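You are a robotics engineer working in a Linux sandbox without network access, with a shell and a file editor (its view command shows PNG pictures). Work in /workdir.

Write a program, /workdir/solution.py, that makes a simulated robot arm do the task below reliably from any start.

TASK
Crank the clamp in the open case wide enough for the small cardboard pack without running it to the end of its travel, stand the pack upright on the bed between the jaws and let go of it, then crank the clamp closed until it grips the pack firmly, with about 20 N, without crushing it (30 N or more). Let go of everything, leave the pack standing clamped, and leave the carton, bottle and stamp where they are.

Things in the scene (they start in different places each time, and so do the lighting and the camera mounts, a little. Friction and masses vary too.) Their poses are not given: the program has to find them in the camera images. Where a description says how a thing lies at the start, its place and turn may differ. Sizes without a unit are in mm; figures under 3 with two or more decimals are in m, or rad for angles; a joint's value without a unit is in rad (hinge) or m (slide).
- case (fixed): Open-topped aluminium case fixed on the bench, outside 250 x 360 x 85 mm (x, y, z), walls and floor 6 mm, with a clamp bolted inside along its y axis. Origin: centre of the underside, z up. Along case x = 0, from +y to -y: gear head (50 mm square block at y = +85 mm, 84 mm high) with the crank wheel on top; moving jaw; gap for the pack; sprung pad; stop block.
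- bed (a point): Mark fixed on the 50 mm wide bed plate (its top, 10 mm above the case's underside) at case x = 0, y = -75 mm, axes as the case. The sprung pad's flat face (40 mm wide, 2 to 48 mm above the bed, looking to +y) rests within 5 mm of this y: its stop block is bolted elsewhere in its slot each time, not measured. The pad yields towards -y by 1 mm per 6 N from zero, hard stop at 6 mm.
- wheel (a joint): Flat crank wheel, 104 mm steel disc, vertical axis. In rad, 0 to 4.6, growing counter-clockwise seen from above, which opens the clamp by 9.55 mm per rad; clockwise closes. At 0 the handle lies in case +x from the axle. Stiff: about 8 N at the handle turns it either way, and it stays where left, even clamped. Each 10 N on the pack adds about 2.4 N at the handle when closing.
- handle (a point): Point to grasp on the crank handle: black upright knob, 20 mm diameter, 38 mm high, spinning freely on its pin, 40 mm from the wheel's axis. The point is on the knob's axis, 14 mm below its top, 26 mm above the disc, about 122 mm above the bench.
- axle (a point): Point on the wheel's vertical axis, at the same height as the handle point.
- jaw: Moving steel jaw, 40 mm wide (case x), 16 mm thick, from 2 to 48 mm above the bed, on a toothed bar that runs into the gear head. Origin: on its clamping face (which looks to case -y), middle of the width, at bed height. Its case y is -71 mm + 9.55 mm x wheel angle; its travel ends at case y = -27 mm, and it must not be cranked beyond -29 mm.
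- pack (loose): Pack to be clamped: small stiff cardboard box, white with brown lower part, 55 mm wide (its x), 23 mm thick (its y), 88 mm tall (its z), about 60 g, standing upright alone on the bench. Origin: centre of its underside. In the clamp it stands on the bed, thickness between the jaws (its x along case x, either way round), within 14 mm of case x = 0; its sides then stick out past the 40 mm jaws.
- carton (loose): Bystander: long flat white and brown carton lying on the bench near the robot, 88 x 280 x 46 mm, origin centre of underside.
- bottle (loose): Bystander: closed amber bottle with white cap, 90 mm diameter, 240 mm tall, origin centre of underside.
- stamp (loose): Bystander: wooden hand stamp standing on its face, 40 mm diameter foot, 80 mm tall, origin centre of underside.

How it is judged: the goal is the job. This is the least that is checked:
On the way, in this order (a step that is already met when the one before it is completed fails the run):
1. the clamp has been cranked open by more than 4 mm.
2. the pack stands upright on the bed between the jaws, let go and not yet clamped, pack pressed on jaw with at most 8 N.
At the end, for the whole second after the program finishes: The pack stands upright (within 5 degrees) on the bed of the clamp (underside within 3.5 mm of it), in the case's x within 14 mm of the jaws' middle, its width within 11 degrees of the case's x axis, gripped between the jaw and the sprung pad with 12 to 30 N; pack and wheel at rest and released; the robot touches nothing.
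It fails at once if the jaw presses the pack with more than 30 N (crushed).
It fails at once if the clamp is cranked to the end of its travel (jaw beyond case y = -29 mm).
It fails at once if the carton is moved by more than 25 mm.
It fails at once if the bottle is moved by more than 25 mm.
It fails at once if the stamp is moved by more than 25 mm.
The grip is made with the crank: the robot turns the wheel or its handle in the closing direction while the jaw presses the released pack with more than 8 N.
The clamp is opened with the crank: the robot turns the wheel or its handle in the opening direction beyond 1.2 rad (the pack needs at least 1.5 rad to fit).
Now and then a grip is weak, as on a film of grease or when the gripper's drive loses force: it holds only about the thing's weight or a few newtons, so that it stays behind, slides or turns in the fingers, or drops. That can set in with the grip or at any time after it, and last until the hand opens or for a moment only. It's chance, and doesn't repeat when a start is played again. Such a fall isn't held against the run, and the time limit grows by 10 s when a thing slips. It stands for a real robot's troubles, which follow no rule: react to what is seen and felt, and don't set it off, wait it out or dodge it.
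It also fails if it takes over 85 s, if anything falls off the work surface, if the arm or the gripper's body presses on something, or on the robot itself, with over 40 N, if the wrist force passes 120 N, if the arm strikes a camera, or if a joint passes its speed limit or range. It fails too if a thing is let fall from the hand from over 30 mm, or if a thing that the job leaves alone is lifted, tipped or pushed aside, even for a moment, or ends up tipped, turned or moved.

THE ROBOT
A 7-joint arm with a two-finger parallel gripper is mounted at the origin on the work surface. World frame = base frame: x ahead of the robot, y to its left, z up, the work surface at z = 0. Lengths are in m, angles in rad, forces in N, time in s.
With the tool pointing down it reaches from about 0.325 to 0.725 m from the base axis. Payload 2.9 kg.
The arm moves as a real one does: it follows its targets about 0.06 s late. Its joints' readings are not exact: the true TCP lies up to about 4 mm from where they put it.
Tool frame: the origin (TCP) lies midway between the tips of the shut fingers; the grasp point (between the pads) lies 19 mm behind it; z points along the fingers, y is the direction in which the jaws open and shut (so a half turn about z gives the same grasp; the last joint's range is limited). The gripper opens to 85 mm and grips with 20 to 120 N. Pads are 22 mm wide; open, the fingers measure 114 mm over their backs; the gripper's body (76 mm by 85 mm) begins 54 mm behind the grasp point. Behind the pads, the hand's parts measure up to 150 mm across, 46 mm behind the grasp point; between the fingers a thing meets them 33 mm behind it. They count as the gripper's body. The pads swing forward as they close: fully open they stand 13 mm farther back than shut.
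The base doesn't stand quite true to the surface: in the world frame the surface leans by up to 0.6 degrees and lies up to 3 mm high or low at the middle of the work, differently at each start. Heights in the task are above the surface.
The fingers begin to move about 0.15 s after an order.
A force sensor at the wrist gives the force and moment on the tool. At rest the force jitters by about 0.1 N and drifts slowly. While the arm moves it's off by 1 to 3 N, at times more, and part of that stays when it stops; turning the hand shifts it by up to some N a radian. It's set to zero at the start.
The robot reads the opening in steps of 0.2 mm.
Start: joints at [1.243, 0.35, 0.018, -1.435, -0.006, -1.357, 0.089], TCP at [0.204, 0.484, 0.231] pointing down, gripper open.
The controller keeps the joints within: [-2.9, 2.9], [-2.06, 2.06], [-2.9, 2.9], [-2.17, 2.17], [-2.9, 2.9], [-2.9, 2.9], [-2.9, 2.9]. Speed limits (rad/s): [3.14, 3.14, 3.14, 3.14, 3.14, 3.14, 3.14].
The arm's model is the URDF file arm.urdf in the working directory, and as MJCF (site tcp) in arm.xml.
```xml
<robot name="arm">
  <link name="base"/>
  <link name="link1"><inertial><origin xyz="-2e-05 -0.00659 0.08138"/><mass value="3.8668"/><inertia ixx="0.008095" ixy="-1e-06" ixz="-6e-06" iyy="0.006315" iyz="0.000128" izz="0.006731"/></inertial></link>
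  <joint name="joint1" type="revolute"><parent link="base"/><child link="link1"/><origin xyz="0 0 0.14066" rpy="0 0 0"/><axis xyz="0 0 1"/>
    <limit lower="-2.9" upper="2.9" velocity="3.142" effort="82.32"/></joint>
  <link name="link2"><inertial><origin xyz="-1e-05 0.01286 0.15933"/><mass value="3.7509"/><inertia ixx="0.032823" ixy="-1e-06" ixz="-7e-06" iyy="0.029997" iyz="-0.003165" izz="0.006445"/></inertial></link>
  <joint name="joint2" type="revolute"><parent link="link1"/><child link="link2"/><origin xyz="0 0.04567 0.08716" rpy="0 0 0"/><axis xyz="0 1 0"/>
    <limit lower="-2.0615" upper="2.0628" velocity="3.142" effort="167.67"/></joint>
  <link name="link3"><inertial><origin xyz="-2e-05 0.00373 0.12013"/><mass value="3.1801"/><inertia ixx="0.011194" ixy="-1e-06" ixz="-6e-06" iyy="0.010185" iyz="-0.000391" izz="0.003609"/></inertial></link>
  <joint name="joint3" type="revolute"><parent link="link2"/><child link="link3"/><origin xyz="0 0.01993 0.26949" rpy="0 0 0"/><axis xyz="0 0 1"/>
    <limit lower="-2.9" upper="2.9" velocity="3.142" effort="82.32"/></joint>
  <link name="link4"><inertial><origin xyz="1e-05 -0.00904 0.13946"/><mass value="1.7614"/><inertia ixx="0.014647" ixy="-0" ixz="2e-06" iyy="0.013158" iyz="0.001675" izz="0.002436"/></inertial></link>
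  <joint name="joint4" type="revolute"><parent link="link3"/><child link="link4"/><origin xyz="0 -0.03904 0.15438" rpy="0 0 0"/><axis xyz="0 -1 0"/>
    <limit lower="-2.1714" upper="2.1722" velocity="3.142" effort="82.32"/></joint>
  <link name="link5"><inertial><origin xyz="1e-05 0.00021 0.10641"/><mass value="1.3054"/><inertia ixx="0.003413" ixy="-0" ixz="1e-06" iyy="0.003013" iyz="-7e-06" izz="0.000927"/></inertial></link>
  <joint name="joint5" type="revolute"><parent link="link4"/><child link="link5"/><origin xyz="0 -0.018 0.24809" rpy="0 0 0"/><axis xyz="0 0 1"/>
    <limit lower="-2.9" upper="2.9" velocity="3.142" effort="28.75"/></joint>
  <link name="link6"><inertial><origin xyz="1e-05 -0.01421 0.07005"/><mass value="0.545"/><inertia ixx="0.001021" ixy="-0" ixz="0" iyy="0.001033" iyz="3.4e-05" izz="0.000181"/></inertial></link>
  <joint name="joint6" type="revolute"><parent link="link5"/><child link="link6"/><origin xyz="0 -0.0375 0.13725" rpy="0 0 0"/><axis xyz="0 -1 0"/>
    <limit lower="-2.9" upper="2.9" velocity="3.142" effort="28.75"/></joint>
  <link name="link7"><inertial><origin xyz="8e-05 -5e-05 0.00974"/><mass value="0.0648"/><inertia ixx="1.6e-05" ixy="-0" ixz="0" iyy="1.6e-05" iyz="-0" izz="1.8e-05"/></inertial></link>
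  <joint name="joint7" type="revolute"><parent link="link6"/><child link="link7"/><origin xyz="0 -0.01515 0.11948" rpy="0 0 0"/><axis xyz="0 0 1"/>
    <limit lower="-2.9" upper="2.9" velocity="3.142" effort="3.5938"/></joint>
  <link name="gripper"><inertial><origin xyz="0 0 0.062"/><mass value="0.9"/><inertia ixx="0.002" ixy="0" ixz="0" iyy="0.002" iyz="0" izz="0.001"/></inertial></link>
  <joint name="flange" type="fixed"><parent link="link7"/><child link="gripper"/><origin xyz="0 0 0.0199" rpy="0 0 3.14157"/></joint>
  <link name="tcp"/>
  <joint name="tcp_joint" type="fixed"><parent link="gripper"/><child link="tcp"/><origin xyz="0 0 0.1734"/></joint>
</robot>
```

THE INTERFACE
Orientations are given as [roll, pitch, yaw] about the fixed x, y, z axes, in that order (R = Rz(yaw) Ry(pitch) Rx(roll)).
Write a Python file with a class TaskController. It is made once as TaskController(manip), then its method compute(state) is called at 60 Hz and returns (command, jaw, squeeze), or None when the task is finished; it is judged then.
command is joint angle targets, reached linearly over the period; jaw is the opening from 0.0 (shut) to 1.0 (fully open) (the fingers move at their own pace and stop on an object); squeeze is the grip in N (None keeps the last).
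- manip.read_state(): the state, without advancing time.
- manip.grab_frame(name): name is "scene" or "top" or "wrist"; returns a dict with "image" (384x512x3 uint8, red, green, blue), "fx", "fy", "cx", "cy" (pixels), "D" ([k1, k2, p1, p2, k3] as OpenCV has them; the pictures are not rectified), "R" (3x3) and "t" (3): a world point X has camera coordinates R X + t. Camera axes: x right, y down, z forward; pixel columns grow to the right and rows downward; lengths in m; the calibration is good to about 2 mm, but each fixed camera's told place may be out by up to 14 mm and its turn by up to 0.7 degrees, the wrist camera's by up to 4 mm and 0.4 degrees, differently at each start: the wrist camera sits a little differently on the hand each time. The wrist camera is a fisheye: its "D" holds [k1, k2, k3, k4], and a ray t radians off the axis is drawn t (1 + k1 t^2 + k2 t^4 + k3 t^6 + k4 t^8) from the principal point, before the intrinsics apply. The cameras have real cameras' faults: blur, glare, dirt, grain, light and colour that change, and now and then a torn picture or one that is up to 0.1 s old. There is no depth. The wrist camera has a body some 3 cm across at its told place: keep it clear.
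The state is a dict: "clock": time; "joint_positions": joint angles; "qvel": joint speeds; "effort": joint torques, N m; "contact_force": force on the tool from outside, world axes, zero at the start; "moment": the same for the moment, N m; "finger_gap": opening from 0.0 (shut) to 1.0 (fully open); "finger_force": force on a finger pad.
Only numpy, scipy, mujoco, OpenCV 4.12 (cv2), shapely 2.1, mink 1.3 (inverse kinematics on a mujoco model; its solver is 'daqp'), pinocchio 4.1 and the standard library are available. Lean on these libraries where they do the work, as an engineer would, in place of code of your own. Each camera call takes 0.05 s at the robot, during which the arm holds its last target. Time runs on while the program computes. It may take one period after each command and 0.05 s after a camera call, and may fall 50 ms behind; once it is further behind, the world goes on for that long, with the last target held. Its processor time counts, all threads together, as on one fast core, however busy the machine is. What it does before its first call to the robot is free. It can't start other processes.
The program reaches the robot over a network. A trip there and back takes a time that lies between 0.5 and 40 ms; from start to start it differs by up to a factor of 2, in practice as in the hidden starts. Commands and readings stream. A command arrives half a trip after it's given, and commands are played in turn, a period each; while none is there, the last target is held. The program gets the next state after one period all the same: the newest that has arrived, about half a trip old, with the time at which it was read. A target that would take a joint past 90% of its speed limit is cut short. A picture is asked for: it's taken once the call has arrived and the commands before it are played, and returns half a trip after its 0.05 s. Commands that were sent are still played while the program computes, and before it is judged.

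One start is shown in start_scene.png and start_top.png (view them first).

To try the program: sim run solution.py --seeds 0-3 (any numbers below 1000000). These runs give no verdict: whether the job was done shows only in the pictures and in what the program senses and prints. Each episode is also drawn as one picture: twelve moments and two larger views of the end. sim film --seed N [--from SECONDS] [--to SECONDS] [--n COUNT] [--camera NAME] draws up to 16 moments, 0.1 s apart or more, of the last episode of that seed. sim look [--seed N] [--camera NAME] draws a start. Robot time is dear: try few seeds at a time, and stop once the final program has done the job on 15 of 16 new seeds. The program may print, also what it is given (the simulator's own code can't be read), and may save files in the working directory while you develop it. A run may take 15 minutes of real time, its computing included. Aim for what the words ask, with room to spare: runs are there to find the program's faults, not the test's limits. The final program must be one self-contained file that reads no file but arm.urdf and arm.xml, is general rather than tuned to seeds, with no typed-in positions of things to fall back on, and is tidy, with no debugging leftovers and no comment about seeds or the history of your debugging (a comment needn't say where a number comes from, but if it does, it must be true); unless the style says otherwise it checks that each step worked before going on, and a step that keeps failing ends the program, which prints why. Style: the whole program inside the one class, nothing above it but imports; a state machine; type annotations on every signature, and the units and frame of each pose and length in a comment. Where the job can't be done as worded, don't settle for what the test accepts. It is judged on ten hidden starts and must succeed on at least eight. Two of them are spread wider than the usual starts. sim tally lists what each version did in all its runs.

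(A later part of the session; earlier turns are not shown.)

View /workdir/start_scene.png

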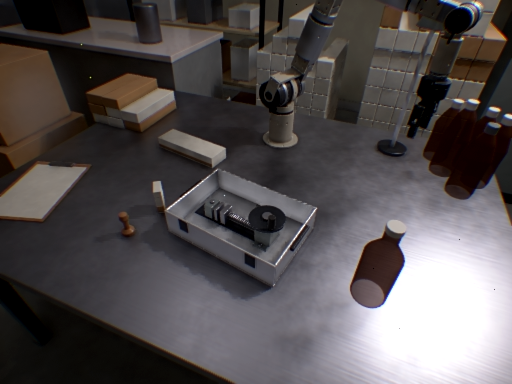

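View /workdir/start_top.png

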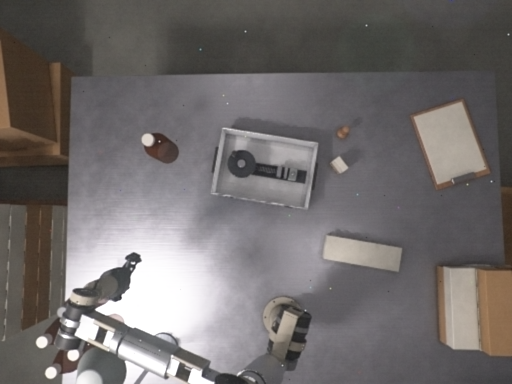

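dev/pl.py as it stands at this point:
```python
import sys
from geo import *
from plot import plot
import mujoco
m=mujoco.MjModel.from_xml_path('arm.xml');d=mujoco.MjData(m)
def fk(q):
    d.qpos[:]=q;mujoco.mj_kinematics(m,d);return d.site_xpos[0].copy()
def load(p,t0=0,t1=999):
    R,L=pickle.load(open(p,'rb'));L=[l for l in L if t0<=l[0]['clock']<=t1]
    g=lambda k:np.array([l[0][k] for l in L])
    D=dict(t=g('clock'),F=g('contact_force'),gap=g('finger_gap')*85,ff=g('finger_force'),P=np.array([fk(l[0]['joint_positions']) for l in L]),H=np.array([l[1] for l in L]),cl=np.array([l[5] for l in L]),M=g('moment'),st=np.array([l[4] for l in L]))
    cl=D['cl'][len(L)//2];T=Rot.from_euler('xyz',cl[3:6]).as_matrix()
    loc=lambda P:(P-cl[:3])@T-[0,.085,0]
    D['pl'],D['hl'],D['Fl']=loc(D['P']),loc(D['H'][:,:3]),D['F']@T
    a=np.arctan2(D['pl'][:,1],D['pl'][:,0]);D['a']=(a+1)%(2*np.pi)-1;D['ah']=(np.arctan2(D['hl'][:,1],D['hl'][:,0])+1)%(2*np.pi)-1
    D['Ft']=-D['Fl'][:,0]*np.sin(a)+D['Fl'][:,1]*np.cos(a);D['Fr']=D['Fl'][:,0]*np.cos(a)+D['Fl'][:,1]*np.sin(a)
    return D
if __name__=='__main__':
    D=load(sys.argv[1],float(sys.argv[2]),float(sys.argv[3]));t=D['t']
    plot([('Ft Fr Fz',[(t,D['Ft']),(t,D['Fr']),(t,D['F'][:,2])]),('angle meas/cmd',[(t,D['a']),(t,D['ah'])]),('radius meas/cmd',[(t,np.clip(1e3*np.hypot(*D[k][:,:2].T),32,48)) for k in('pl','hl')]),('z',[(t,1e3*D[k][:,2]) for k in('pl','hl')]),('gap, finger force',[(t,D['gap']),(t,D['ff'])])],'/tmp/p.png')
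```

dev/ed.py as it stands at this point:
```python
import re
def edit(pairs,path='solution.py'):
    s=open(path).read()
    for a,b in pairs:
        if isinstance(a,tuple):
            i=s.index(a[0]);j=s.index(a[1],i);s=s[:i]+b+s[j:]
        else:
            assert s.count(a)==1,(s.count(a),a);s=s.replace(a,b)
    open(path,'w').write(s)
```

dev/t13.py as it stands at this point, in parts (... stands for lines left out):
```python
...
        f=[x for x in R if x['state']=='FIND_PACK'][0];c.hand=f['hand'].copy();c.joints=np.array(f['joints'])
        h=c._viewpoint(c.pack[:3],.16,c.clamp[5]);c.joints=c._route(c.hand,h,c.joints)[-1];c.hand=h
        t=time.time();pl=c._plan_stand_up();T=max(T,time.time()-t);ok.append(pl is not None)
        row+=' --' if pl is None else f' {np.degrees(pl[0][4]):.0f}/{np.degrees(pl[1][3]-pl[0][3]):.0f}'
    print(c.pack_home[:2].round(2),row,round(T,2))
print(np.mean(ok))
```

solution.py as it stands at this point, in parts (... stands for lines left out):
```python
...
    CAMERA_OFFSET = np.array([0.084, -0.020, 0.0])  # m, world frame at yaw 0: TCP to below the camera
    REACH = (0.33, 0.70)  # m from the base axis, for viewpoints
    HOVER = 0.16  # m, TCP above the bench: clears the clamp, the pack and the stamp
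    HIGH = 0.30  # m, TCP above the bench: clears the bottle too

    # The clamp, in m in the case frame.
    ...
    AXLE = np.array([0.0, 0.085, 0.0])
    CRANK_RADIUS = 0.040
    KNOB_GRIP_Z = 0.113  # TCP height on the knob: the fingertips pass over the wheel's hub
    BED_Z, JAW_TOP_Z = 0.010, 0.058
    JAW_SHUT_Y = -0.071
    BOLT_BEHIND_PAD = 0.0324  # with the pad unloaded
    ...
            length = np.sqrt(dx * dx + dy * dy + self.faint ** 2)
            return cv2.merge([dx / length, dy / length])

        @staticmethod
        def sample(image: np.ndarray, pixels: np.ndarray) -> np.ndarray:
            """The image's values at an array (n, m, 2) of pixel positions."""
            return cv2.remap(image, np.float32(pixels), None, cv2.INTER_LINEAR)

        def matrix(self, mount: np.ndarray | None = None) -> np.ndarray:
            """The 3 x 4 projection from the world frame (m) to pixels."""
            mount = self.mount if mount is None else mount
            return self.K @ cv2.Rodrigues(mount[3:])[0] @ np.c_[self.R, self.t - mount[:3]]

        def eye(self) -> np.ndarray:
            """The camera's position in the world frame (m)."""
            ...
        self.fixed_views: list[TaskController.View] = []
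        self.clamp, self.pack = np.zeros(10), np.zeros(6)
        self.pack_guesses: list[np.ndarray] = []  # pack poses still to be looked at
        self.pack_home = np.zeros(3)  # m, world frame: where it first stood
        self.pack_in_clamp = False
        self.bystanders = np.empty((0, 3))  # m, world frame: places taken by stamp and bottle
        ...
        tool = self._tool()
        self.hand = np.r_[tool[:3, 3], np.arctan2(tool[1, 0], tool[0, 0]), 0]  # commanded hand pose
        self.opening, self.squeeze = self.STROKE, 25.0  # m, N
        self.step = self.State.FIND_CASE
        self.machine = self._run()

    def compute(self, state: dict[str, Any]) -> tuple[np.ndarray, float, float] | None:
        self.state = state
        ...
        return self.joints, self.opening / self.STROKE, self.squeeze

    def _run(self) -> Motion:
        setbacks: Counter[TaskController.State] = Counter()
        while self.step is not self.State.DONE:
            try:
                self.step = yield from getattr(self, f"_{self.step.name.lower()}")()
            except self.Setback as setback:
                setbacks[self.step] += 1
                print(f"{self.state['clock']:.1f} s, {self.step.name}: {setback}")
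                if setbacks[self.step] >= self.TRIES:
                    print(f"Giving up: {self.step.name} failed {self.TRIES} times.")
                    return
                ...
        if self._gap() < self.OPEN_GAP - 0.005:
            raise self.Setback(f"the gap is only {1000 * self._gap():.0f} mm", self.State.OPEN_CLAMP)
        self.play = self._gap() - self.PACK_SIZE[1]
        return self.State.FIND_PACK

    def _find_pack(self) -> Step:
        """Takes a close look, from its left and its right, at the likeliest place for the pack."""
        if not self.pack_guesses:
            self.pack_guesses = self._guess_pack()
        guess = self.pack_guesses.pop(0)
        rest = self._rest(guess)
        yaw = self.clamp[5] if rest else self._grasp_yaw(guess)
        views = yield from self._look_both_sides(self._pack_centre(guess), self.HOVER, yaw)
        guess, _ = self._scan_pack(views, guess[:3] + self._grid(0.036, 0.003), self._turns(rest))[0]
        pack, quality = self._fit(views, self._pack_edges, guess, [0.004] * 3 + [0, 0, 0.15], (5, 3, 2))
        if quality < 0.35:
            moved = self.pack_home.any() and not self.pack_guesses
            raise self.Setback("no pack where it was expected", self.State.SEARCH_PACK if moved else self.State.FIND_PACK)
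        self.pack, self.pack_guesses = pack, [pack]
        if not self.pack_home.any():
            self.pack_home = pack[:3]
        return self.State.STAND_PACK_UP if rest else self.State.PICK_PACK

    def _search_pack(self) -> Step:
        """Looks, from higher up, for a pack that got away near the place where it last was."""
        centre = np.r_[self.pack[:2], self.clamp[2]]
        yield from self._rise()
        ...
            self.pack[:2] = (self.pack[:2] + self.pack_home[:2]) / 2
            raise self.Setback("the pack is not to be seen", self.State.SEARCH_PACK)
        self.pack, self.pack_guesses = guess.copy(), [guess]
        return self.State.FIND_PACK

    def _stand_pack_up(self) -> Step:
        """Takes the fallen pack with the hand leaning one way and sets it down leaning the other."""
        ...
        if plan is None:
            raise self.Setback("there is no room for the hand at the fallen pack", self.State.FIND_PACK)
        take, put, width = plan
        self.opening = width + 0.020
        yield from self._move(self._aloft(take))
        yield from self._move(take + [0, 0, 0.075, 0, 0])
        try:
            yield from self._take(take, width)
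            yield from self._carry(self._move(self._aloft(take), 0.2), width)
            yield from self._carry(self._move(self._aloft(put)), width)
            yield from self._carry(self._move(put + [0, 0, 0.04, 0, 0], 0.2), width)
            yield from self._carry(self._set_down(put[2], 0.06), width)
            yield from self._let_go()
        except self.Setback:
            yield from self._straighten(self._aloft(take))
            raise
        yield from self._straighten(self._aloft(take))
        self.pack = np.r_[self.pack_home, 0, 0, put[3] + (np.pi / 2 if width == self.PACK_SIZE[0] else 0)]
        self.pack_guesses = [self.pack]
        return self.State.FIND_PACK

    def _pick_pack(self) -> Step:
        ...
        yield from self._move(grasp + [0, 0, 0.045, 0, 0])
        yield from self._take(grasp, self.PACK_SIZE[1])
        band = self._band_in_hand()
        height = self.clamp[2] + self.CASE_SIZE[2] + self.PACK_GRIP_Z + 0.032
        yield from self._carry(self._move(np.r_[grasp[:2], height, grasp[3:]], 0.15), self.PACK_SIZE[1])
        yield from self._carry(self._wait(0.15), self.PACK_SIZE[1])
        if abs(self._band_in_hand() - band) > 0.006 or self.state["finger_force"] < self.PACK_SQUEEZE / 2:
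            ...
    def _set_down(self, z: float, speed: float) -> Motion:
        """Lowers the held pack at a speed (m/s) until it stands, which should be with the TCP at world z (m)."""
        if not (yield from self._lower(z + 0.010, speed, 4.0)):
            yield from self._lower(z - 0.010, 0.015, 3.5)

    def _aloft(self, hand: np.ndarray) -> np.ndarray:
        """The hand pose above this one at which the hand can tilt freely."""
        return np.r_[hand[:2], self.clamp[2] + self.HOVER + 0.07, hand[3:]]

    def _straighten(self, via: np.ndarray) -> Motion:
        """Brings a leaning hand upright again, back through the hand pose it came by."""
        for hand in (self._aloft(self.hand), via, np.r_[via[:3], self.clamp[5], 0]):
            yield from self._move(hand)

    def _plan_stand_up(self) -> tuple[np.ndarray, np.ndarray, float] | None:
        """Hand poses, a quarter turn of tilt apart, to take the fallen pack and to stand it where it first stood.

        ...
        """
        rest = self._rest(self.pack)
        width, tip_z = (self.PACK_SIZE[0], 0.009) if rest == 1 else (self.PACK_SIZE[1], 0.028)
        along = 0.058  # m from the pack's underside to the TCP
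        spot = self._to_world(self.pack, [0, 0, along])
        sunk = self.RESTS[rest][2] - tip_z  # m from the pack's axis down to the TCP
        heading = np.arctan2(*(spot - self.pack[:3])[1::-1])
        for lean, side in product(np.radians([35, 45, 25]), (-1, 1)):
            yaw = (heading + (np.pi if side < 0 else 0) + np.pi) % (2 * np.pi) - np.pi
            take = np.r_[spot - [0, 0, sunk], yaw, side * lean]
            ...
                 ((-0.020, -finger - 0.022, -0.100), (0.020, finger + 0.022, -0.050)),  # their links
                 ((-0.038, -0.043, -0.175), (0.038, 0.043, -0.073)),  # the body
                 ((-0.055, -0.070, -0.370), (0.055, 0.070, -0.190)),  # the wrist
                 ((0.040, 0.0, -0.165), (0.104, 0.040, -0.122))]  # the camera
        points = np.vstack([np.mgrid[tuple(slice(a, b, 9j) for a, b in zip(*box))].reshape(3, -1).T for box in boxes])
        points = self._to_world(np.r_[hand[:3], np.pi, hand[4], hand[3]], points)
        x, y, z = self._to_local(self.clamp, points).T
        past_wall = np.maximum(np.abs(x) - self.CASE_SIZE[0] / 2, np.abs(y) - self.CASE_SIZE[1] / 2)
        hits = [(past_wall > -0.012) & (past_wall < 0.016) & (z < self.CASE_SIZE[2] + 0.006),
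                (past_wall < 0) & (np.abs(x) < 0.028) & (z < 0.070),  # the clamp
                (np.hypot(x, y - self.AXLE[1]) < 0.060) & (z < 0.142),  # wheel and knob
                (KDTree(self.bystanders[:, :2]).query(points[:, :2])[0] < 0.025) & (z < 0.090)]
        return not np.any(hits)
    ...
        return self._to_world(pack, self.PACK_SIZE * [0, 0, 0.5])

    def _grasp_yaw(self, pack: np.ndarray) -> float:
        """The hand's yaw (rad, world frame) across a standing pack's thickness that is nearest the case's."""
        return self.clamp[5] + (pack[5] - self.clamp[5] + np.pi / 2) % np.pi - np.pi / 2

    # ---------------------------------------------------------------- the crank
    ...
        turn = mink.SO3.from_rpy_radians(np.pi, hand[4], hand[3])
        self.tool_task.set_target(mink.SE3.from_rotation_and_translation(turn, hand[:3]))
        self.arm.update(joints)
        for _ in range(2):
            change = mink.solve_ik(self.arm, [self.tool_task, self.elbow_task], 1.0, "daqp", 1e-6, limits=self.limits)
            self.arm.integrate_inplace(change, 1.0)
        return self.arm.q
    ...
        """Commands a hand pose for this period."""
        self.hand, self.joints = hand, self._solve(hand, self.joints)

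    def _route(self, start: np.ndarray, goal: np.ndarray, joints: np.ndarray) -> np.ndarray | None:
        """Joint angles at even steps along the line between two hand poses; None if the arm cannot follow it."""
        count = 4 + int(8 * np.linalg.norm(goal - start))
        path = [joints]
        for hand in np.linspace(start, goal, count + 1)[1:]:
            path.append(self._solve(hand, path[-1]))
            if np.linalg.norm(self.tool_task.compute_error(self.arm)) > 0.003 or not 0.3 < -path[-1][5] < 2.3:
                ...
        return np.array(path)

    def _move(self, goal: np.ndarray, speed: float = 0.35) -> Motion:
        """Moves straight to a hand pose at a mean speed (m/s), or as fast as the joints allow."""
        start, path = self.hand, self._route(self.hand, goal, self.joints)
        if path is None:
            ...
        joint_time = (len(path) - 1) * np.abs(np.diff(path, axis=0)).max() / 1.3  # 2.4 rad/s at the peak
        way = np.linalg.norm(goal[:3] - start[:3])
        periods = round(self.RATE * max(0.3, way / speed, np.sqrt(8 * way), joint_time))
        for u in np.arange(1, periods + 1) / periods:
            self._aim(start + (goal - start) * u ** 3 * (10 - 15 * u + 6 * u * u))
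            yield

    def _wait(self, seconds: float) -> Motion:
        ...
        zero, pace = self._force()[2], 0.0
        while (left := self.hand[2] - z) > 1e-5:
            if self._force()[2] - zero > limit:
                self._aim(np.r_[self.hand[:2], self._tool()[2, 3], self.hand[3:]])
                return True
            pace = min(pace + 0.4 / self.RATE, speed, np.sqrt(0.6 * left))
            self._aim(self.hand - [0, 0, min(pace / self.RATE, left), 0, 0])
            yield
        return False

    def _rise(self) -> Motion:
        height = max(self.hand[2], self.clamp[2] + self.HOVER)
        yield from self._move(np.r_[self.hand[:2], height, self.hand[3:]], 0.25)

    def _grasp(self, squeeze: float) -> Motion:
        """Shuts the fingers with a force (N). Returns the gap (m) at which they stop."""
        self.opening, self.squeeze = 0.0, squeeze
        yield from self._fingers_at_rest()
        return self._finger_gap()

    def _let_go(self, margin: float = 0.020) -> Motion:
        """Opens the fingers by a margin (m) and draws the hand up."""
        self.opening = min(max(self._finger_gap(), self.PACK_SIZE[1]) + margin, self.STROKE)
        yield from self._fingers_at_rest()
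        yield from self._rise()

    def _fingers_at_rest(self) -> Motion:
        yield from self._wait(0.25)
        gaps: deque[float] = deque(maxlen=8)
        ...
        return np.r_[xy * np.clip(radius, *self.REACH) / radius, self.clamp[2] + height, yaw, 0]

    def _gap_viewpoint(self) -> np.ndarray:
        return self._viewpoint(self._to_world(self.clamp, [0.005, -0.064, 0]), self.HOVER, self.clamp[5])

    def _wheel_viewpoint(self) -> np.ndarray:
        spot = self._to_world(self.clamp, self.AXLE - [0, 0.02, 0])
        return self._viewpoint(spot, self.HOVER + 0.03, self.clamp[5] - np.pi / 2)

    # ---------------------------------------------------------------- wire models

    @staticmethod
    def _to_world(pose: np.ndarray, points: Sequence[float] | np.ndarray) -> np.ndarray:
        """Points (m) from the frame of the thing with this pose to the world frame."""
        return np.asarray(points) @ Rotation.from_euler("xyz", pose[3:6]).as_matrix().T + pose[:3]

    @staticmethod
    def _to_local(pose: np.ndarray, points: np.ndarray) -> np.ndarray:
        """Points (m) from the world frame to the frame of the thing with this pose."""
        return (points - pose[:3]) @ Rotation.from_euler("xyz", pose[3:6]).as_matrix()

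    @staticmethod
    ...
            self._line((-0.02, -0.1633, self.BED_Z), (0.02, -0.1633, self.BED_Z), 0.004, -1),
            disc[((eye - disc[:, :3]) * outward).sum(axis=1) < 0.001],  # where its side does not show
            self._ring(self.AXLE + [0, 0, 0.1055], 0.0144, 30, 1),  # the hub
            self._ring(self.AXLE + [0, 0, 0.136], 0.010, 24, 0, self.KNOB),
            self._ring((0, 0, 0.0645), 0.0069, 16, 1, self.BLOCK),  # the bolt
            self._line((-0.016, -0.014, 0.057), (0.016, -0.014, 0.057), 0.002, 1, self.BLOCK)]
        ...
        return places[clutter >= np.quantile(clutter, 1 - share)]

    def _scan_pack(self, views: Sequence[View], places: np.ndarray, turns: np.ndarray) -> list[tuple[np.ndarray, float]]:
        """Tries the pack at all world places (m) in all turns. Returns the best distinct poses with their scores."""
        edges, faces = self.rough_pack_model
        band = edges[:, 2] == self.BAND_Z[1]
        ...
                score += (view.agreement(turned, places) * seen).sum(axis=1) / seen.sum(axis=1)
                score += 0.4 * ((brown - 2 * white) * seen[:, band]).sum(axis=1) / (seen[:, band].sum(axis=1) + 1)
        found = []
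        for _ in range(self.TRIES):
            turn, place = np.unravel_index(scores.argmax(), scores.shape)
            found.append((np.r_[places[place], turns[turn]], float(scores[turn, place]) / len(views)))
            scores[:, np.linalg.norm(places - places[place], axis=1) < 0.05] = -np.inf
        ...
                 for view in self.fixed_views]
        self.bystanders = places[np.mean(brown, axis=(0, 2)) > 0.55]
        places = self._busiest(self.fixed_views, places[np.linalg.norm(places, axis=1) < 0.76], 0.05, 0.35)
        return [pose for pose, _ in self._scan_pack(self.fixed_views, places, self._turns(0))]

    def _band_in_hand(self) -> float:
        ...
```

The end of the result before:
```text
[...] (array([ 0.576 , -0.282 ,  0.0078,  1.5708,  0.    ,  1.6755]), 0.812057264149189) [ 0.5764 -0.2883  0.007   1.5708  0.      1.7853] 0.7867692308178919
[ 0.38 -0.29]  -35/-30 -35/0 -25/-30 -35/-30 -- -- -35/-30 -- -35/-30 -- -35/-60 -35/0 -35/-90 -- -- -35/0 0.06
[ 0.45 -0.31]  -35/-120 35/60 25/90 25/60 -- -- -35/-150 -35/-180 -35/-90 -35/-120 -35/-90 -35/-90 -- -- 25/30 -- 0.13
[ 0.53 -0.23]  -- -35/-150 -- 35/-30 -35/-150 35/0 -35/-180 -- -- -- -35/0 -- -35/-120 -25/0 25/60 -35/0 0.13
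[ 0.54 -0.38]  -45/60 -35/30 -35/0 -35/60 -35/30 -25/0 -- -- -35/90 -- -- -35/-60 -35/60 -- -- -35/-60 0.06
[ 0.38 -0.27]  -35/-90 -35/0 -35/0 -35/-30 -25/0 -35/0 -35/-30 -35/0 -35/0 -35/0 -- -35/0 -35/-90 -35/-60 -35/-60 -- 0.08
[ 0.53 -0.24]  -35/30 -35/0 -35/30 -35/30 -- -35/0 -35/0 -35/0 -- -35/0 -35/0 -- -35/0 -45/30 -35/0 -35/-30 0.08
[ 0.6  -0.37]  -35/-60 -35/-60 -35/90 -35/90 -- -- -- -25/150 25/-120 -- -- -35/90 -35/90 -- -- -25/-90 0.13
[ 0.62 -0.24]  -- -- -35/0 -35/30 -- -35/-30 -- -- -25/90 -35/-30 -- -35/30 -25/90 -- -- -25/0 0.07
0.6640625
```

```bash
cd /workdir; export OMP_NUM_THREADS=1; cat > dev/t14.py <<'EOF'
exec(open('dev/t13.py').read().replace("row+=' --' if pl is None","""
        if pl is None:
            rs=c._has_room;c._has_room=lambda *a:True;why='room' if c._plan_stand_up() else 'reach';c._has_room=rs
            a=c._to_world(c.pack,[0,0,1])-c.pack[:3];why+=str(int(np.degrees(np.arctan2(a[1],a[0])-np.arctan2(c.pack[1],c.pack[0]))+180)%360-180)
        row+=' '+why if pl is None""").replace("else f' {np.degrees(pl[0][4]):.0f}/{np.degrees(pl[1][3]-pl[0][3]):.0f}'","else ' .'"))
EOF
python dev/t14.py; . dev/runf.sh; runf f3 15 "('PLACE_PACK',0.55,0.2,0.38)"
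```

```text
[ 0.38 -0.29]  . . . . reach-145 reach145 . reach179 . reach-176 . . . reach153 reach174 . 0.19
[ 0.45 -0.31]  . . . . reach-175 room70 . . . . . . room36 reach17 . room121 0.18
[ 0.53 -0.23]  room27 . reach154 . . . . reach20 reach-20 room132 . reach156 . . . . 0.16
[ 0.54 -0.38]  . . . . . . reach7 reach-177 . reach-3 reach7 . . reach32 reach-49 . 0.09
[ 0.38 -0.27]  . . . . . . . . . . reach157 . . . . reach169 0.07
[ 0.53 -0.24]  . . . . room80 . . . room82 . . reach38 . . . . 0.07
[ 0.6  -0.37]  . . . . reach-12 reach10 room116 . . reach-77 reach-51 . . reach-71 reach59 . 0.09
[ 0.62 -0.24]  reach-16 reach-19 . . reach20 . reach-29 reach14 . . reach-1 . . reach-35 reach-10 . 0.06
0.6640625
seed 15: ran (83.99 s, 1.58 s of it while the program computed)
  peaks (forces smoothed over 0.04 s; joint_speed as a share of its limit): {'wrist_N': 18.13, 'joint_speed': 0.78}
  printed:
      OPEN_CLAMP 7.0-15.1 ang 0.669 jaw -64.83 (by ang -64.62) pad -78.92 p-b 32.15 gap 14.09 q [0.9, 0.81]
      CHECK_OPENING 15.1-16.8 ang 0.669 jaw -41.08 (by ang -64.62) pad -79.30 p-b 32.11 gap 38.21 q [0.81, 0.99]
      FIND_PACK 16.8-22.2 ang 0.669 jaw -41.08 (by ang -64.62) pad -79.30 p-b 32.11 gap 38.21 q [0.92, 0.9, 0.7]
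        pack [ 0.5394 -0.3893 -0.0046  0.      0.      2.5019]
        band 41.2 ff 25.4 gap 22.4
        band 41.8 ff 25.1 gap 22.4
      PICK_PACK 22.2-26.5 ang 0.669 jaw -41.08 (by ang -64.62) pad -79.30 p-b 32.11 gap 38.21 q []
      INJECTED 27.0 [ 0.536 -0.364  0.173 -0.622  0.   ]
      PLACE_PACK 26.5-28.1 ang 0.669 jaw -41.08 (by ang -64.62) pad -79.30 p-b 32.11 gap 38.21 q []
    28.1 s, PLACE_PACK: the pack slipped out of the fingers
      SEARCH_PACK 28.1-31.1 ang 0.669 jaw -41.08 (by ang -64.62) pad -79.30 p-b 32.11 gap 38.21 q []
      FIND_PACK 31.1-34.8 ang 0.669 jaw -41.08 (by ang -64.62) pad -79.30 p-b 32.11 gap 38.21 q [0.76]
        pack [ 0.5516 -0.2896  0.0077  1.5708  0.      2.0238]
      STAND_PACK_UP 34.8-56.0 ang 0.669 jaw -41.08 (by ang -64.62) pad -79.30 p-b 32.11 gap 38.21 q []
      FIND_PACK 56.0-59.5 ang 0.669 jaw -41.08 (by ang -64.62) pad -79.30 p-b 32.11 gap 38.21 q [0.61]
        pack [ 0.5214 -0.2443 -0.0042  0.      0.      2.0414]
        band 36.9 ff 25.4 gap 22.4
        band 37.0 ff 25.0 gap 22.4
      PICK_PACK 59.5-63.8 ang 0.669 jaw -41.08 (by ang -64.62) pad -79.30 p-b 32.11 gap 38.21 q []
      PLACE_PACK 63.8-69.6 ang 0.669 jaw -41.08 (by ang -64.62) pad -79.30 p-b 32.11 gap 38.21 q []
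      CHECK_PLACING 69.6-70.5 ang 0.669 jaw -41.15 (by ang -64.62) pad -79.20 p-b 32.21 gap 38.06 q [0.77, 0.81, 0.97]
      CLOSE_CLAMP 70.5-80.2 ang 3.189 jaw -41.15 (by ang -40.54) pad -79.20 p-b 32.21 gap 38.06 q [0.86, 0.56]
        by jaw/pad N [18.3 17.2] by pack 23.1 drag 7.93 pack [ -1.  -71.5  10. ]
      CHECK_GRIP 80.2-82.3 ang 3.189 jaw -59.35 (by ang -40.54) pad -82.00 p-b 29.34 gap 22.65 q [0.76, 0.89, 0.99]
    Done at 82.3 s: the pack is held with 18.3 N.
      saved dev/data/r_f3_0.50_0.15.pkl
seed 15 drawn, picture: /workdir/pics/film_20_15.png
1 run
```

```bash
cd /workdir; sim film --seed 15 --from 35 --to 57 --n 16 --camera scene; python dev/pl.py dev/data/r_f3* 34 57
```

```text
picture: /workdir/pics/part_0_15.png
```

View /workdir/pics/part_0_15.png

View /tmp/p.png

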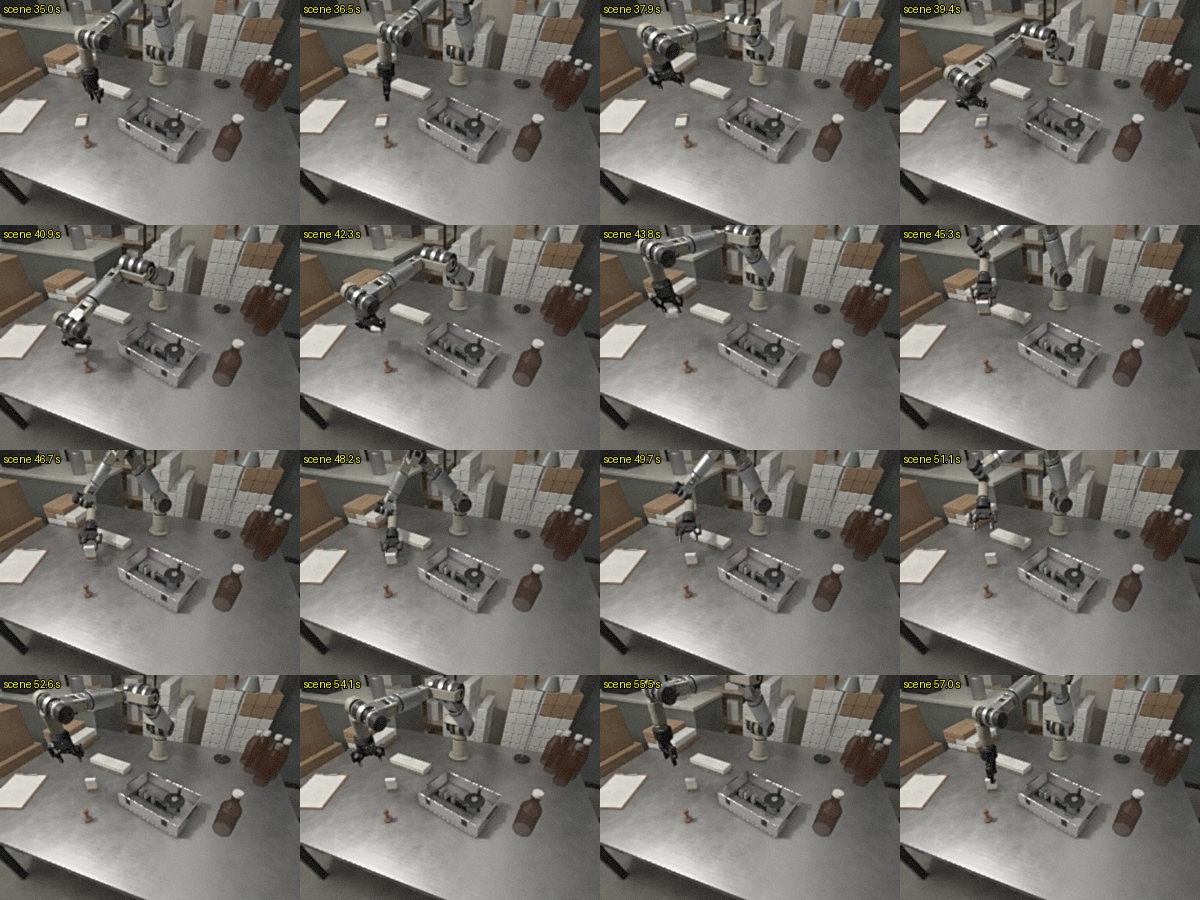

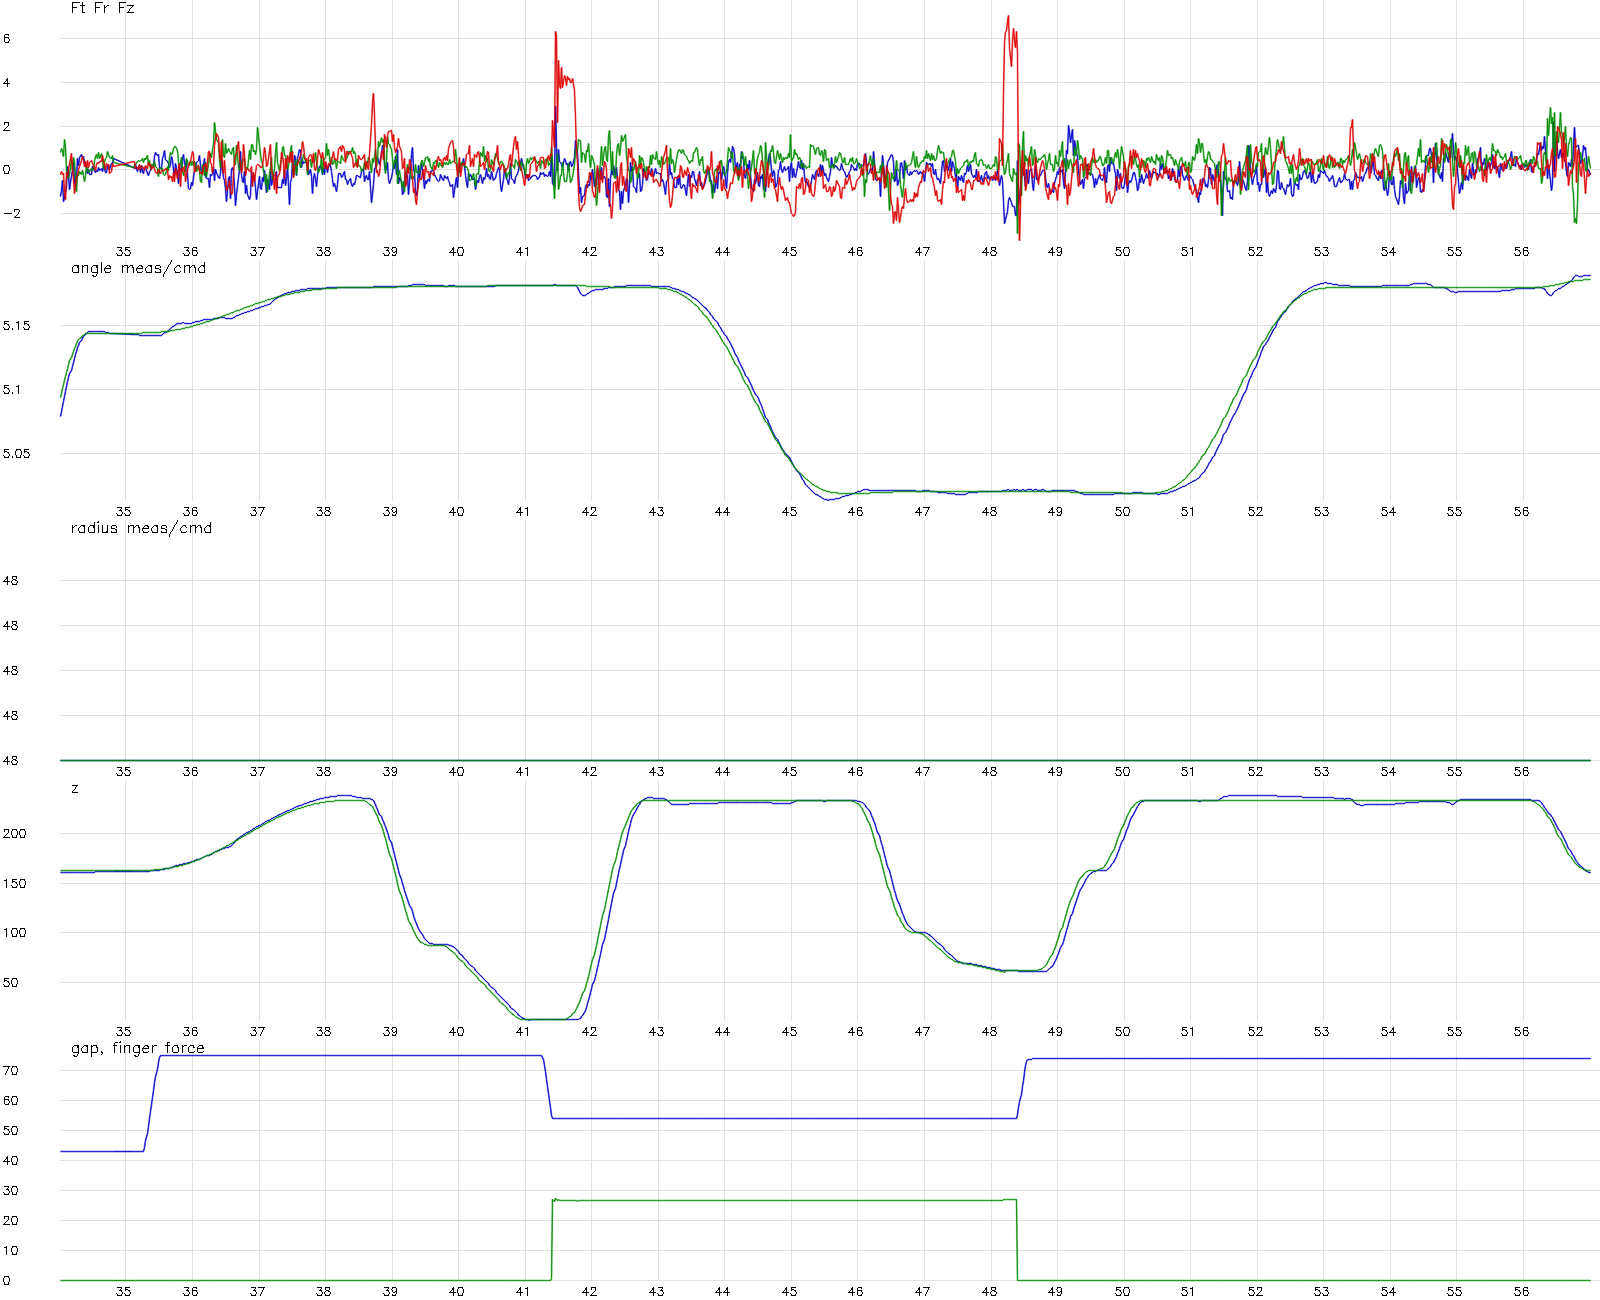

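```bash
cd /workdir; export OMP_NUM_THREADS=1; cat > /tmp/e7.py <<'EOF'
import sys;sys.path.insert(0,'dev')
from ed import edit
edit([
('self.pack_home = np.zeros(3)  # m, world frame: where it first stood','self.pack_home: np.ndarray | None = None  # m, world frame: where it first stood'),
('''        setbacks: Counter[TaskController.State] = Counter()
''',''),
('''                setbacks[self.step] += 1''','''                self.setbacks[self.step] += 1'''),
('if setbacks[self.step] >=','if self.setbacks[self.step] >='),
('''        self.step = self.State.FIND_CASE
''','''        self.step = self.State.FIND_CASE
        self.setbacks: Counter[TaskController.State] = Counter()
'''),
(('        guess = self.pack_guesses.pop(0)','    def _search_pack'),'''        guess = self.pack_guesses.pop(0)
        rest = self._rest(guess)
        yaw = self.clamp[5] if rest or self.setbacks[self.step] else self._grasp_yaw(guess)
        views = yield from self._look_both_sides(self._pack_centre(guess), self.HOVER, yaw)
        rough, score = self._scan_pack(views, guess[:3] + self._grid(0.036, 0.003), self._turns(rest))[0]
        pack, quality = self._fit(views, self._pack_edges, rough, [0.004] * 3 + [0, 0, 0.15], (5, 3, 2))
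        if score + quality < 0.9:
            self.pack_guesses.append(guess)
            resume = self.State.FIND_PACK if self.pack_home is None else self.State.SEARCH_PACK
            raise self.Setback("no pack where it was expected", resume)
        self.pack, self.pack_guesses = pack, [pack.copy()]
        if self.pack_home is None:
            self.pack_home = pack[:3].copy()
        return self.State.STAND_PACK_UP if rest else self.State.PICK_PACK

'''),
(('        self.opening = width + 0.020\n        yield from self._move(self._aloft(take))','        return self.State.FIND_PACK\n\n    def _pick'),'''        self.opening = width + 0.020
        yield from self._move(self._aloft(take))
        try:
            yield from self._move(take + [0, 0, 0.050, 0, 0], 0.2)
            yield from self._take(take, width)
            yield from self._carry(self._move(self._aloft(take), 0.2), width)
            yield from self._carry(self._move(self._aloft(put)), width)
            yield from self._carry(self._move(put + [0, 0, 0.025, 0, 0], 0.2), width)
            yield from self._carry(self._set_down(put[2], 0.06), width)
            yield from self._let_go(self.ALOFT)
        except self.Setback:
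            yield from self._straighten(take)
            raise
        yield from self._straighten(take)
        self.pack = np.r_[self.pack_home, 0, 0, put[3] + (np.pi / 2 if width == self.PACK_SIZE[0] else 0)]
        self.pack_guesses = [self.pack.copy()]
'''),
('''        height = self.clamp[2] + self.CASE_SIZE[2] + self.PACK_GRIP_Z + 0.032
''','''        past_wheel = self._to_local(self.clamp, grasp[:3])[1] > 0
        height = self.clamp[2] + (self.KNOB_TOP_Z if past_wheel else self.CASE_SIZE[2]) + self.PACK_GRIP_Z + 0.032
'''),
('    BED_Z, JAW_TOP_Z = 0.010, 0.058','    BED_Z, JAW_TOP_Z, KNOB_TOP_Z = 0.010, 0.058, 0.136'),
('[0, 0, 0.136], 0.010','[0, 0, self.KNOB_TOP_Z], 0.010'),
('(z < 0.142),','(z < self.KNOB_TOP_Z + 0.006),'),
('''    HIGH = 0.30 ''','''    ALOFT = 0.21  # m, TCP above the bench: the same for a tilted hand
    HIGH = 0.30 '''),
('self.clamp[2] + self.HOVER + 0.07, hand[3:]]','self.clamp[2] + self.ALOFT, hand[3:]]'),
(('    def _straighten','    def _plan_stand_up'),'''    def _straighten(self, came_by: np.ndarray) -> Motion:
        """Brings a leaning hand upright, if need be back through a hand pose that it came by."""
        yield from self._rise(self.ALOFT)
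        if self._route(self.hand, np.r_[self.hand[:3], self.clamp[5], 0], self.joints) is None:
            yield from self._move(self._aloft(came_by))
        yield from self._move(np.r_[self.hand[:3], self.clamp[5], 0])

'''),
('along = 0.058 ','along = 0.066 '),
('np.radians([35, 45, 25])','np.radians([35, 25, 45, 15])'),
('((0.040, 0.0, -0.165), (0.104, 0.040, -0.122))]','((0.066, 0.002, -0.160), (0.102, 0.038, -0.124))]'),
('''        points = self._to_world(np.r_[hand[:3], np.pi''','''        far_back = points[:, 2] < -0.110
        points = self._to_world(np.r_[hand[:3], np.pi'''),
('''                (past_wall < 0) & (np''','''                far_back & (z < 0.050),  # the carton, wherever it lies
                (past_wall < 0) & (np'''),
('z - 0.010, 0.015, 3.5','z - 0.007, 0.015, 3.5'),
('''        return self.clamp[5] + (pack[5] - self.clamp[5] + np.pi / 2) % np.pi - np.pi / 2''','''        middle = (self.clamp[5] + np.arctan2(pack[1], pack[0])) / 2
        return middle + (pack[5] - middle + np.pi / 2) % np.pi - np.pi / 2'''),
("across a standing pack's thickness that is nearest the case's.","across a standing pack's thickness that turns the wrist least."),
('''    def _route(self''','''    @staticmethod
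    def _between(start: np.ndarray, goal: np.ndarray, shares: np.ndarray) -> np.ndarray:
        """Hand poses at shares (0 to 1) of the way from one to another, swinging round the base."""
        ends = np.array([start, goal])
        ends[:, :2] = np.c_[np.hypot(ends[:, 0], ends[:, 1]), np.arctan2(ends[:, 1], ends[:, 0])]
        hands = ends[0] + np.outer(shares, ends[1] - ends[0])
        hands[:, :2] = hands[:, :1] * np.c_[np.cos(hands[:, 1]), np.sin(hands[:, 1])]
        return hands

    def _route(self'''),
('along the line between two hand poses','on the way between two hand poses'),
('np.linspace(start, goal, count + 1)[1:]','self._between(start, goal, np.arange(1, count + 1) / count)'),
('Moves straight to a hand pose','Moves to a hand pose'),
('''        for u in np.arange(1, periods + 1) / periods:
            self._aim(start + (goal - start) * u ** 3 * (10 - 15 * u + 6 * u * u))
''','''        time = np.arange(1, periods + 1) / periods
        for hand in self._between(start, goal, time ** 3 * (10 - 15 * time + 6 * time ** 2)):
            self._aim(hand)
'''),
('''                self._aim(np.r_[self.hand[:2], self._tool()[2, 3], self.hand[3:]])
                return True
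''','''                self._aim(np.r_[self.hand[:2], max(self.hand[2], self._tool()[2, 3] - 0.002), self.hand[3:]])
                yield from self._wait(0.2)
                if self._force()[2] - zero > limit / 2:  # a real contact is still there at rest
                    return True
                pace = 0.0
'''),
(('    def _rise(self)','    def _grasp(self'),'''    def _rise(self, height: float = HOVER) -> Motion:
        """Draws the hand straight up until the TCP is at least this high (m) above the bench."""
        yield from self._move(np.r_[self.hand[:2], max(self.hand[2], self.clamp[2] + height), self.hand[3:]], 0.25)

'''),
(('    def _let_go(self','    def _fingers_at_rest'),'''    def _let_go(self, height: float = HOVER) -> Motion:
        """Opens the fingers clear of what they hold and rises to a height (m) above the bench."""
        self.opening = min(max(self._finger_gap(), self.PACK_SIZE[1]) + 0.020, self.STROKE)
        yield from self._fingers_at_rest()
        yield from self._rise(height)

'''),
('''        return self._viewpoint(self._to_world(self.clamp, [0.005, -0.064, 0]), self.HOVER, self.clamp[5])
''','''        """The hand pose for a look down into the gap."""
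        return self._viewpoint(self._to_world(self.clamp, [0.005 + self._aside(), -0.064, 0]), self.HOVER, self.clamp[5])
'''),
('''        spot = self._to_world(self.clamp, self.AXLE - [0, 0.02, 0])
        return self._viewpoint(spot, self.HOVER + 0.03, self.clamp[5] - np.pi / 2)
''','''        """The hand pose for a look down on the wheel."""
        spot = self._to_world(self.clamp, self.AXLE + [self._aside(), -0.02, 0])
        return self._viewpoint(spot, self.HOVER + 0.03, self.clamp[5] - np.pi / 2)

    def _aside(self) -> float:
        """A shift (m along case x) that takes the camera out of a glare when a state is tried again."""
        return (0.0, 0.025, -0.010, 0.045)[self.setbacks[self.step]]
'''),
('''        return [pose for pose, _ in self._scan_pack(self.fixed_views, places, self._turns(0))]''','''        return [pose for pose, _ in self._scan_pack(self.fixed_views, places, self._turns(0))]'''),
('''        for _ in range(self.TRIES):
            turn, place''','''        for _ in range(2):
            turn, place'''),
('Returns the best distinct poses with their scores.','Returns the two best distinct poses and scores.'),
])
EOF
python /tmp/e7.py; python dev/t14.py; . dev/runf.sh; runf g1 6 "('PLACE_PACK',0.45,0.2,0.38)"; runf g2 7 "('PICK_PACK',0.3,0.9,0.31)";  runf g3 8 "('PLACE_PACK',2.4,0.25,0.38)"
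```

```text
[ 0.38 -0.29]  . . . . room-145 . . room179 . room-176 . . . . room174 . 0.13
[ 0.45 -0.31]  . . . . room-175 room70 . . . . . . room36 . . room121 0.11
[ 0.53 -0.23]  . . room154 . . . . room20 . room132 . room156 . . . . 0.1
[ 0.54 -0.38]  . . . . . . reach7 . . reach-3 reach7 . . reach32 reach-49 . 0.11
[ 0.38 -0.27]  . . . . . . . . . . . . . . . reach169 0.16
[ 0.53 -0.24]  . . . . room80 . . . . . . . . . . . 0.11
[ 0.6  -0.37]  . . . . reach-12 reach10 room116 . . . reach-51 . . . reach59 . 0.16
[ 0.62 -0.24]  reach-16 reach-19 . . reach20 . reach-29 reach14 . . reach-1 . . reach-35 reach-10 . 0.17
0.75
seed 6: ran (44.18 s, 1.53 s of it while the program computed)
  peaks (forces smoothed over 0.04 s; joint_speed as a share of its limit): {'wrist_N': 14.55, 'joint_speed': 0.78}
  printed:
      OPEN_CLAMP 7.2-15.7 ang 0.930 jaw -62.21 (by ang -62.11) pad -74.12 p-b 32.01 gap 11.91 q [0.89, 0.67]
      CHECK_OPENING 15.7-17.7 ang 0.930 jaw -35.81 (by ang -62.11) pad -74.25 p-b 32.17 gap 38.44 q [0.72, 0.97]
      FIND_PACK 17.7-22.3 ang 0.930 jaw -35.81 (by ang -62.11) pad -74.25 p-b 32.17 gap 38.44 q [0.91, 0.82, 0.65]
        pack [ 4.9760e-01 -3.0950e-01  1.4000e-03  0.0000e+00  0.0000e+00  1.4992e+00]
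        band 34.4 ff 27.3 gap 22.4
        band 32.2 ff 27.1 gap 22.4
      PICK_PACK 22.3-26.4 ang 0.930 jaw -35.81 (by ang -62.11) pad -74.25 p-b 32.17 gap 38.44 q []
      INJECTED 26.8 [ 0.502 -0.299  0.177 -1.603  0.   ]
      PLACE_PACK 26.4-27.9 ang 0.930 jaw -35.81 (by ang -62.11) pad -74.25 p-b 32.17 gap 38.44 q []
    27.9 s, PLACE_PACK: the pack slipped out of the fingers
      SEARCH_PACK 27.9-31.6 ang 0.930 jaw -35.81 (by ang -62.11) pad -74.25 p-b 32.17 gap 38.44 q []
      FIND_PACK 31.6-35.7 ang 0.930 jaw -35.81 (by ang -62.11) pad -74.25 p-b 32.17 gap 38.44 q [0.73]
        pack [ 0.5689 -0.2897  0.0132  1.5708  0.      0.6606]
      STAND_PACK_UP 35.7-35.7 ang 0.930 jaw -35.81 (by ang -62.11) pad -74.25 p-b 32.17 gap 38.44 q []
    35.7 s, STAND_PACK_UP: there is no room for the hand at the fallen pack
      FIND_PACK 35.7-38.5 ang 0.930 jaw -35.81 (by ang -62.11) pad -74.25 p-b 32.17 gap 38.44 q [0.73]
        pack [ 0.569  -0.2899  0.0131  1.5708  0.      0.6587]
      STAND_PACK_UP 38.5-38.5 ang 0.930 jaw -35.81 (by ang -62.11) pad -74.25 p-b 32.17 gap 38.44 q []
    38.5 s, STAND_PACK_UP: there is no room for the hand at the fallen pack
      FIND_PACK 38.5-40.5 ang 0.930 jaw -35.81 (by ang -62.11) pad -74.25 p-b 32.17 gap 38.44 q [0.77]
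        pack [ 0.569  -0.2896  0.0133  1.5708  0.      0.6582]
      STAND_PACK_UP 40.5-40.5 ang 0.930 jaw -35.81 (by ang -62.11) pad -74.25 p-b 32.17 gap 38.44 q []
    40.5 s, STAND_PACK_UP: there is no room for the hand at the fallen pack
      FIND_PACK 40.5-42.5 ang 0.930 jaw -35.81 (by ang -62.11) pad -74.25 p-b 32.17 gap 38.44 q [0.76]
        pack [ 0.5687 -0.2898  0.0131  1.5708  0.      0.6613]
      STAND_PACK_UP 42.5-42.5 ang 0.930 jaw -35.81 (by ang -62.11) pad -74.25 p-b 32.17 gap 38.44 q []
    42.5 s, STAND_PACK_UP: there is no room for the hand at the fallen pack
    Giving up: STAND_PACK_UP failed 4 times.
      saved dev/data/r_g1_0.53_0.16.pkl
seed 6 drawn, picture: /workdir/pics/film_21_6.png
1 run
seed 7: ran (59.74 s, 1.15 s of it while the program computed)
  peaks (forces smoothed over 0.04 s; joint_speed as a share of its limit): {'wrist_N': 15.28, 'joint_speed': 0.78}
  printed:
      OPEN_CLAMP 7.3-16.2 ang 0.503 jaw -66.39 (by ang -66.20) pad -71.62 p-b 32.35 gap 5.23 q [0.95, 0.83]
      CHECK_OPENING 16.2-18.0 ang 0.503 jaw -34.18 (by ang -66.20) pad -71.79 p-b 32.32 gap 37.60 q [0.84, 0.97]
      FIND_PACK 18.0-22.4 ang 0.503 jaw -34.18 (by ang -66.20) pad -71.79 p-b 32.32 gap 37.60 q [0.9, 0.96, 0.65]
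        pack [ 0.4309 -0.1912 -0.0029  0.      0.      0.9364]
        band 38.8 ff 25.8 gap 22.4
      INJECTED 25.2 [ 0.431 -0.191  0.057  0.936  0.   ]
        band 67.6 ff 0.0 gap 22.8
      PICK_PACK 22.4-27.1 ang 0.503 jaw -34.18 (by ang -66.20) pad -71.79 p-b 32.32 gap 37.60 q []
    27.1 s, PICK_PACK: the pack slipped out of the fingers
      SEARCH_PACK 27.1-30.3 ang 0.503 jaw -34.18 (by ang -66.20) pad -71.79 p-b 32.32 gap 37.60 q []
      FIND_PACK 30.3-35.3 ang 0.503 jaw -34.18 (by ang -66.20) pad -71.79 p-b 32.32 gap 37.60 q [0.68]
        pack [ 0.4317 -0.1915 -0.0029  0.      0.      0.9348]
        band 38.6 ff 26.0 gap 22.4
        band 38.0 ff 25.6 gap 22.4
      PICK_PACK 35.3-39.1 ang 0.503 jaw -34.18 (by ang -66.20) pad -71.79 p-b 32.32 gap 37.60 q []
      PLACE_PACK 39.1-44.8 ang 0.503 jaw -34.18 (by ang -66.20) pad -71.79 p-b 32.32 gap 37.60 q []
      CHECK_PLACING 44.8-45.8 ang 0.503 jaw -34.41 (by ang -66.20) pad -71.67 p-b 32.37 gap 37.26 q [0.83, 0.9, 0.96]
      CLOSE_CLAMP 45.8-55.9 ang 3.819 jaw -34.41 (by ang -34.52) pad -71.67 p-b 32.37 gap 37.26 q [0.86, 0.61]
        by jaw/pad N [21.6 20.6] by pack 28.8 drag 8.08 pack [ -0.3 -65.   10. ]
      CHECK_GRIP 55.9-58.1 ang 3.819 jaw -52.61 (by ang -34.52) pad -75.09 p-b 28.94 gap 22.48 q [0.86, 0.87, 0.95]
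    Done at 58.1 s: the pack is held with 21.6 N.
      saved dev/data/r_g2_0.56_0.12.pkl
seed 7 drawn, picture: /workdir/pics/film_22_7.png
1 run
seed 8: ran (43.08 s, 0.65 s of it while the program computed)
  peaks (forces smoothed over 0.04 s; joint_speed as a share of its limit): {'wrist_N': 14.41, 'joint_speed': 0.79}
  printed:
      OPEN_CLAMP 7.0-14.7 ang 0.863 jaw -63.22 (by ang -62.76) pad -76.73 p-b 32.25 gap 13.51 q [0.9, 0.75]
      CHECK_OPENING 14.7-16.4 ang 0.863 jaw -38.49 (by ang -62.76) pad -76.83 p-b 32.39 gap 38.34 q [0.76, 0.96]
      FIND_PACK 16.4-20.5 ang 0.863 jaw -38.49 (by ang -62.76) pad -76.83 p-b 32.39 gap 38.34 q [0.94, 0.93, 0.57]
        pack [ 4.6130e-01 -2.9780e-01 -5.0000e-04  0.0000e+00  0.0000e+00  2.8657e+00]
        band 37.7 ff 25.6 gap 22.6
        band 39.3 ff 13.6 gap 22.6
      PICK_PACK 20.5-24.7 ang 0.863 jaw -38.49 (by ang -62.76) pad -76.83 p-b 32.39 gap 38.34 q []
      INJECTED 27.1 [0.573 0.009 0.154 0.202 0.   ]
      PLACE_PACK 24.7-28.8 ang 0.863 jaw -38.49 (by ang -62.76) pad -76.83 p-b 32.39 gap 38.34 q []
    28.8 s, PLACE_PACK: the pack slipped out of the fingers
      CHECK_PLACING 28.8-29.9 ang 0.863 jaw -38.61 (by ang -62.76) pad -77.07 p-b 32.18 gap 38.46 q [0.97, 0.83, 0.93]
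      CLOSE_CLAMP 29.9-39.7 ang 3.431 jaw -38.61 (by ang -38.23) pad -77.07 p-b 32.18 gap 38.46 q [0.91, 0.6]
        by jaw/pad N [18.1 19.1] by pack 21.0 drag 8.26 pack [  8.9 -69.2  10. ]
      CHECK_GRIP 39.7-41.5 ang 3.431 jaw -57.08 (by ang -38.23) pad -80.36 p-b 29.00 gap 23.28 q [0.97, 0.9, 0.96]
    Done at 41.5 s: the pack is held with 19.1 N.
      saved dev/data/r_g3_0.56_0.07.pkl
seed 8 drawn, picture: /workdir/pics/film_23_8.png
1 run
```

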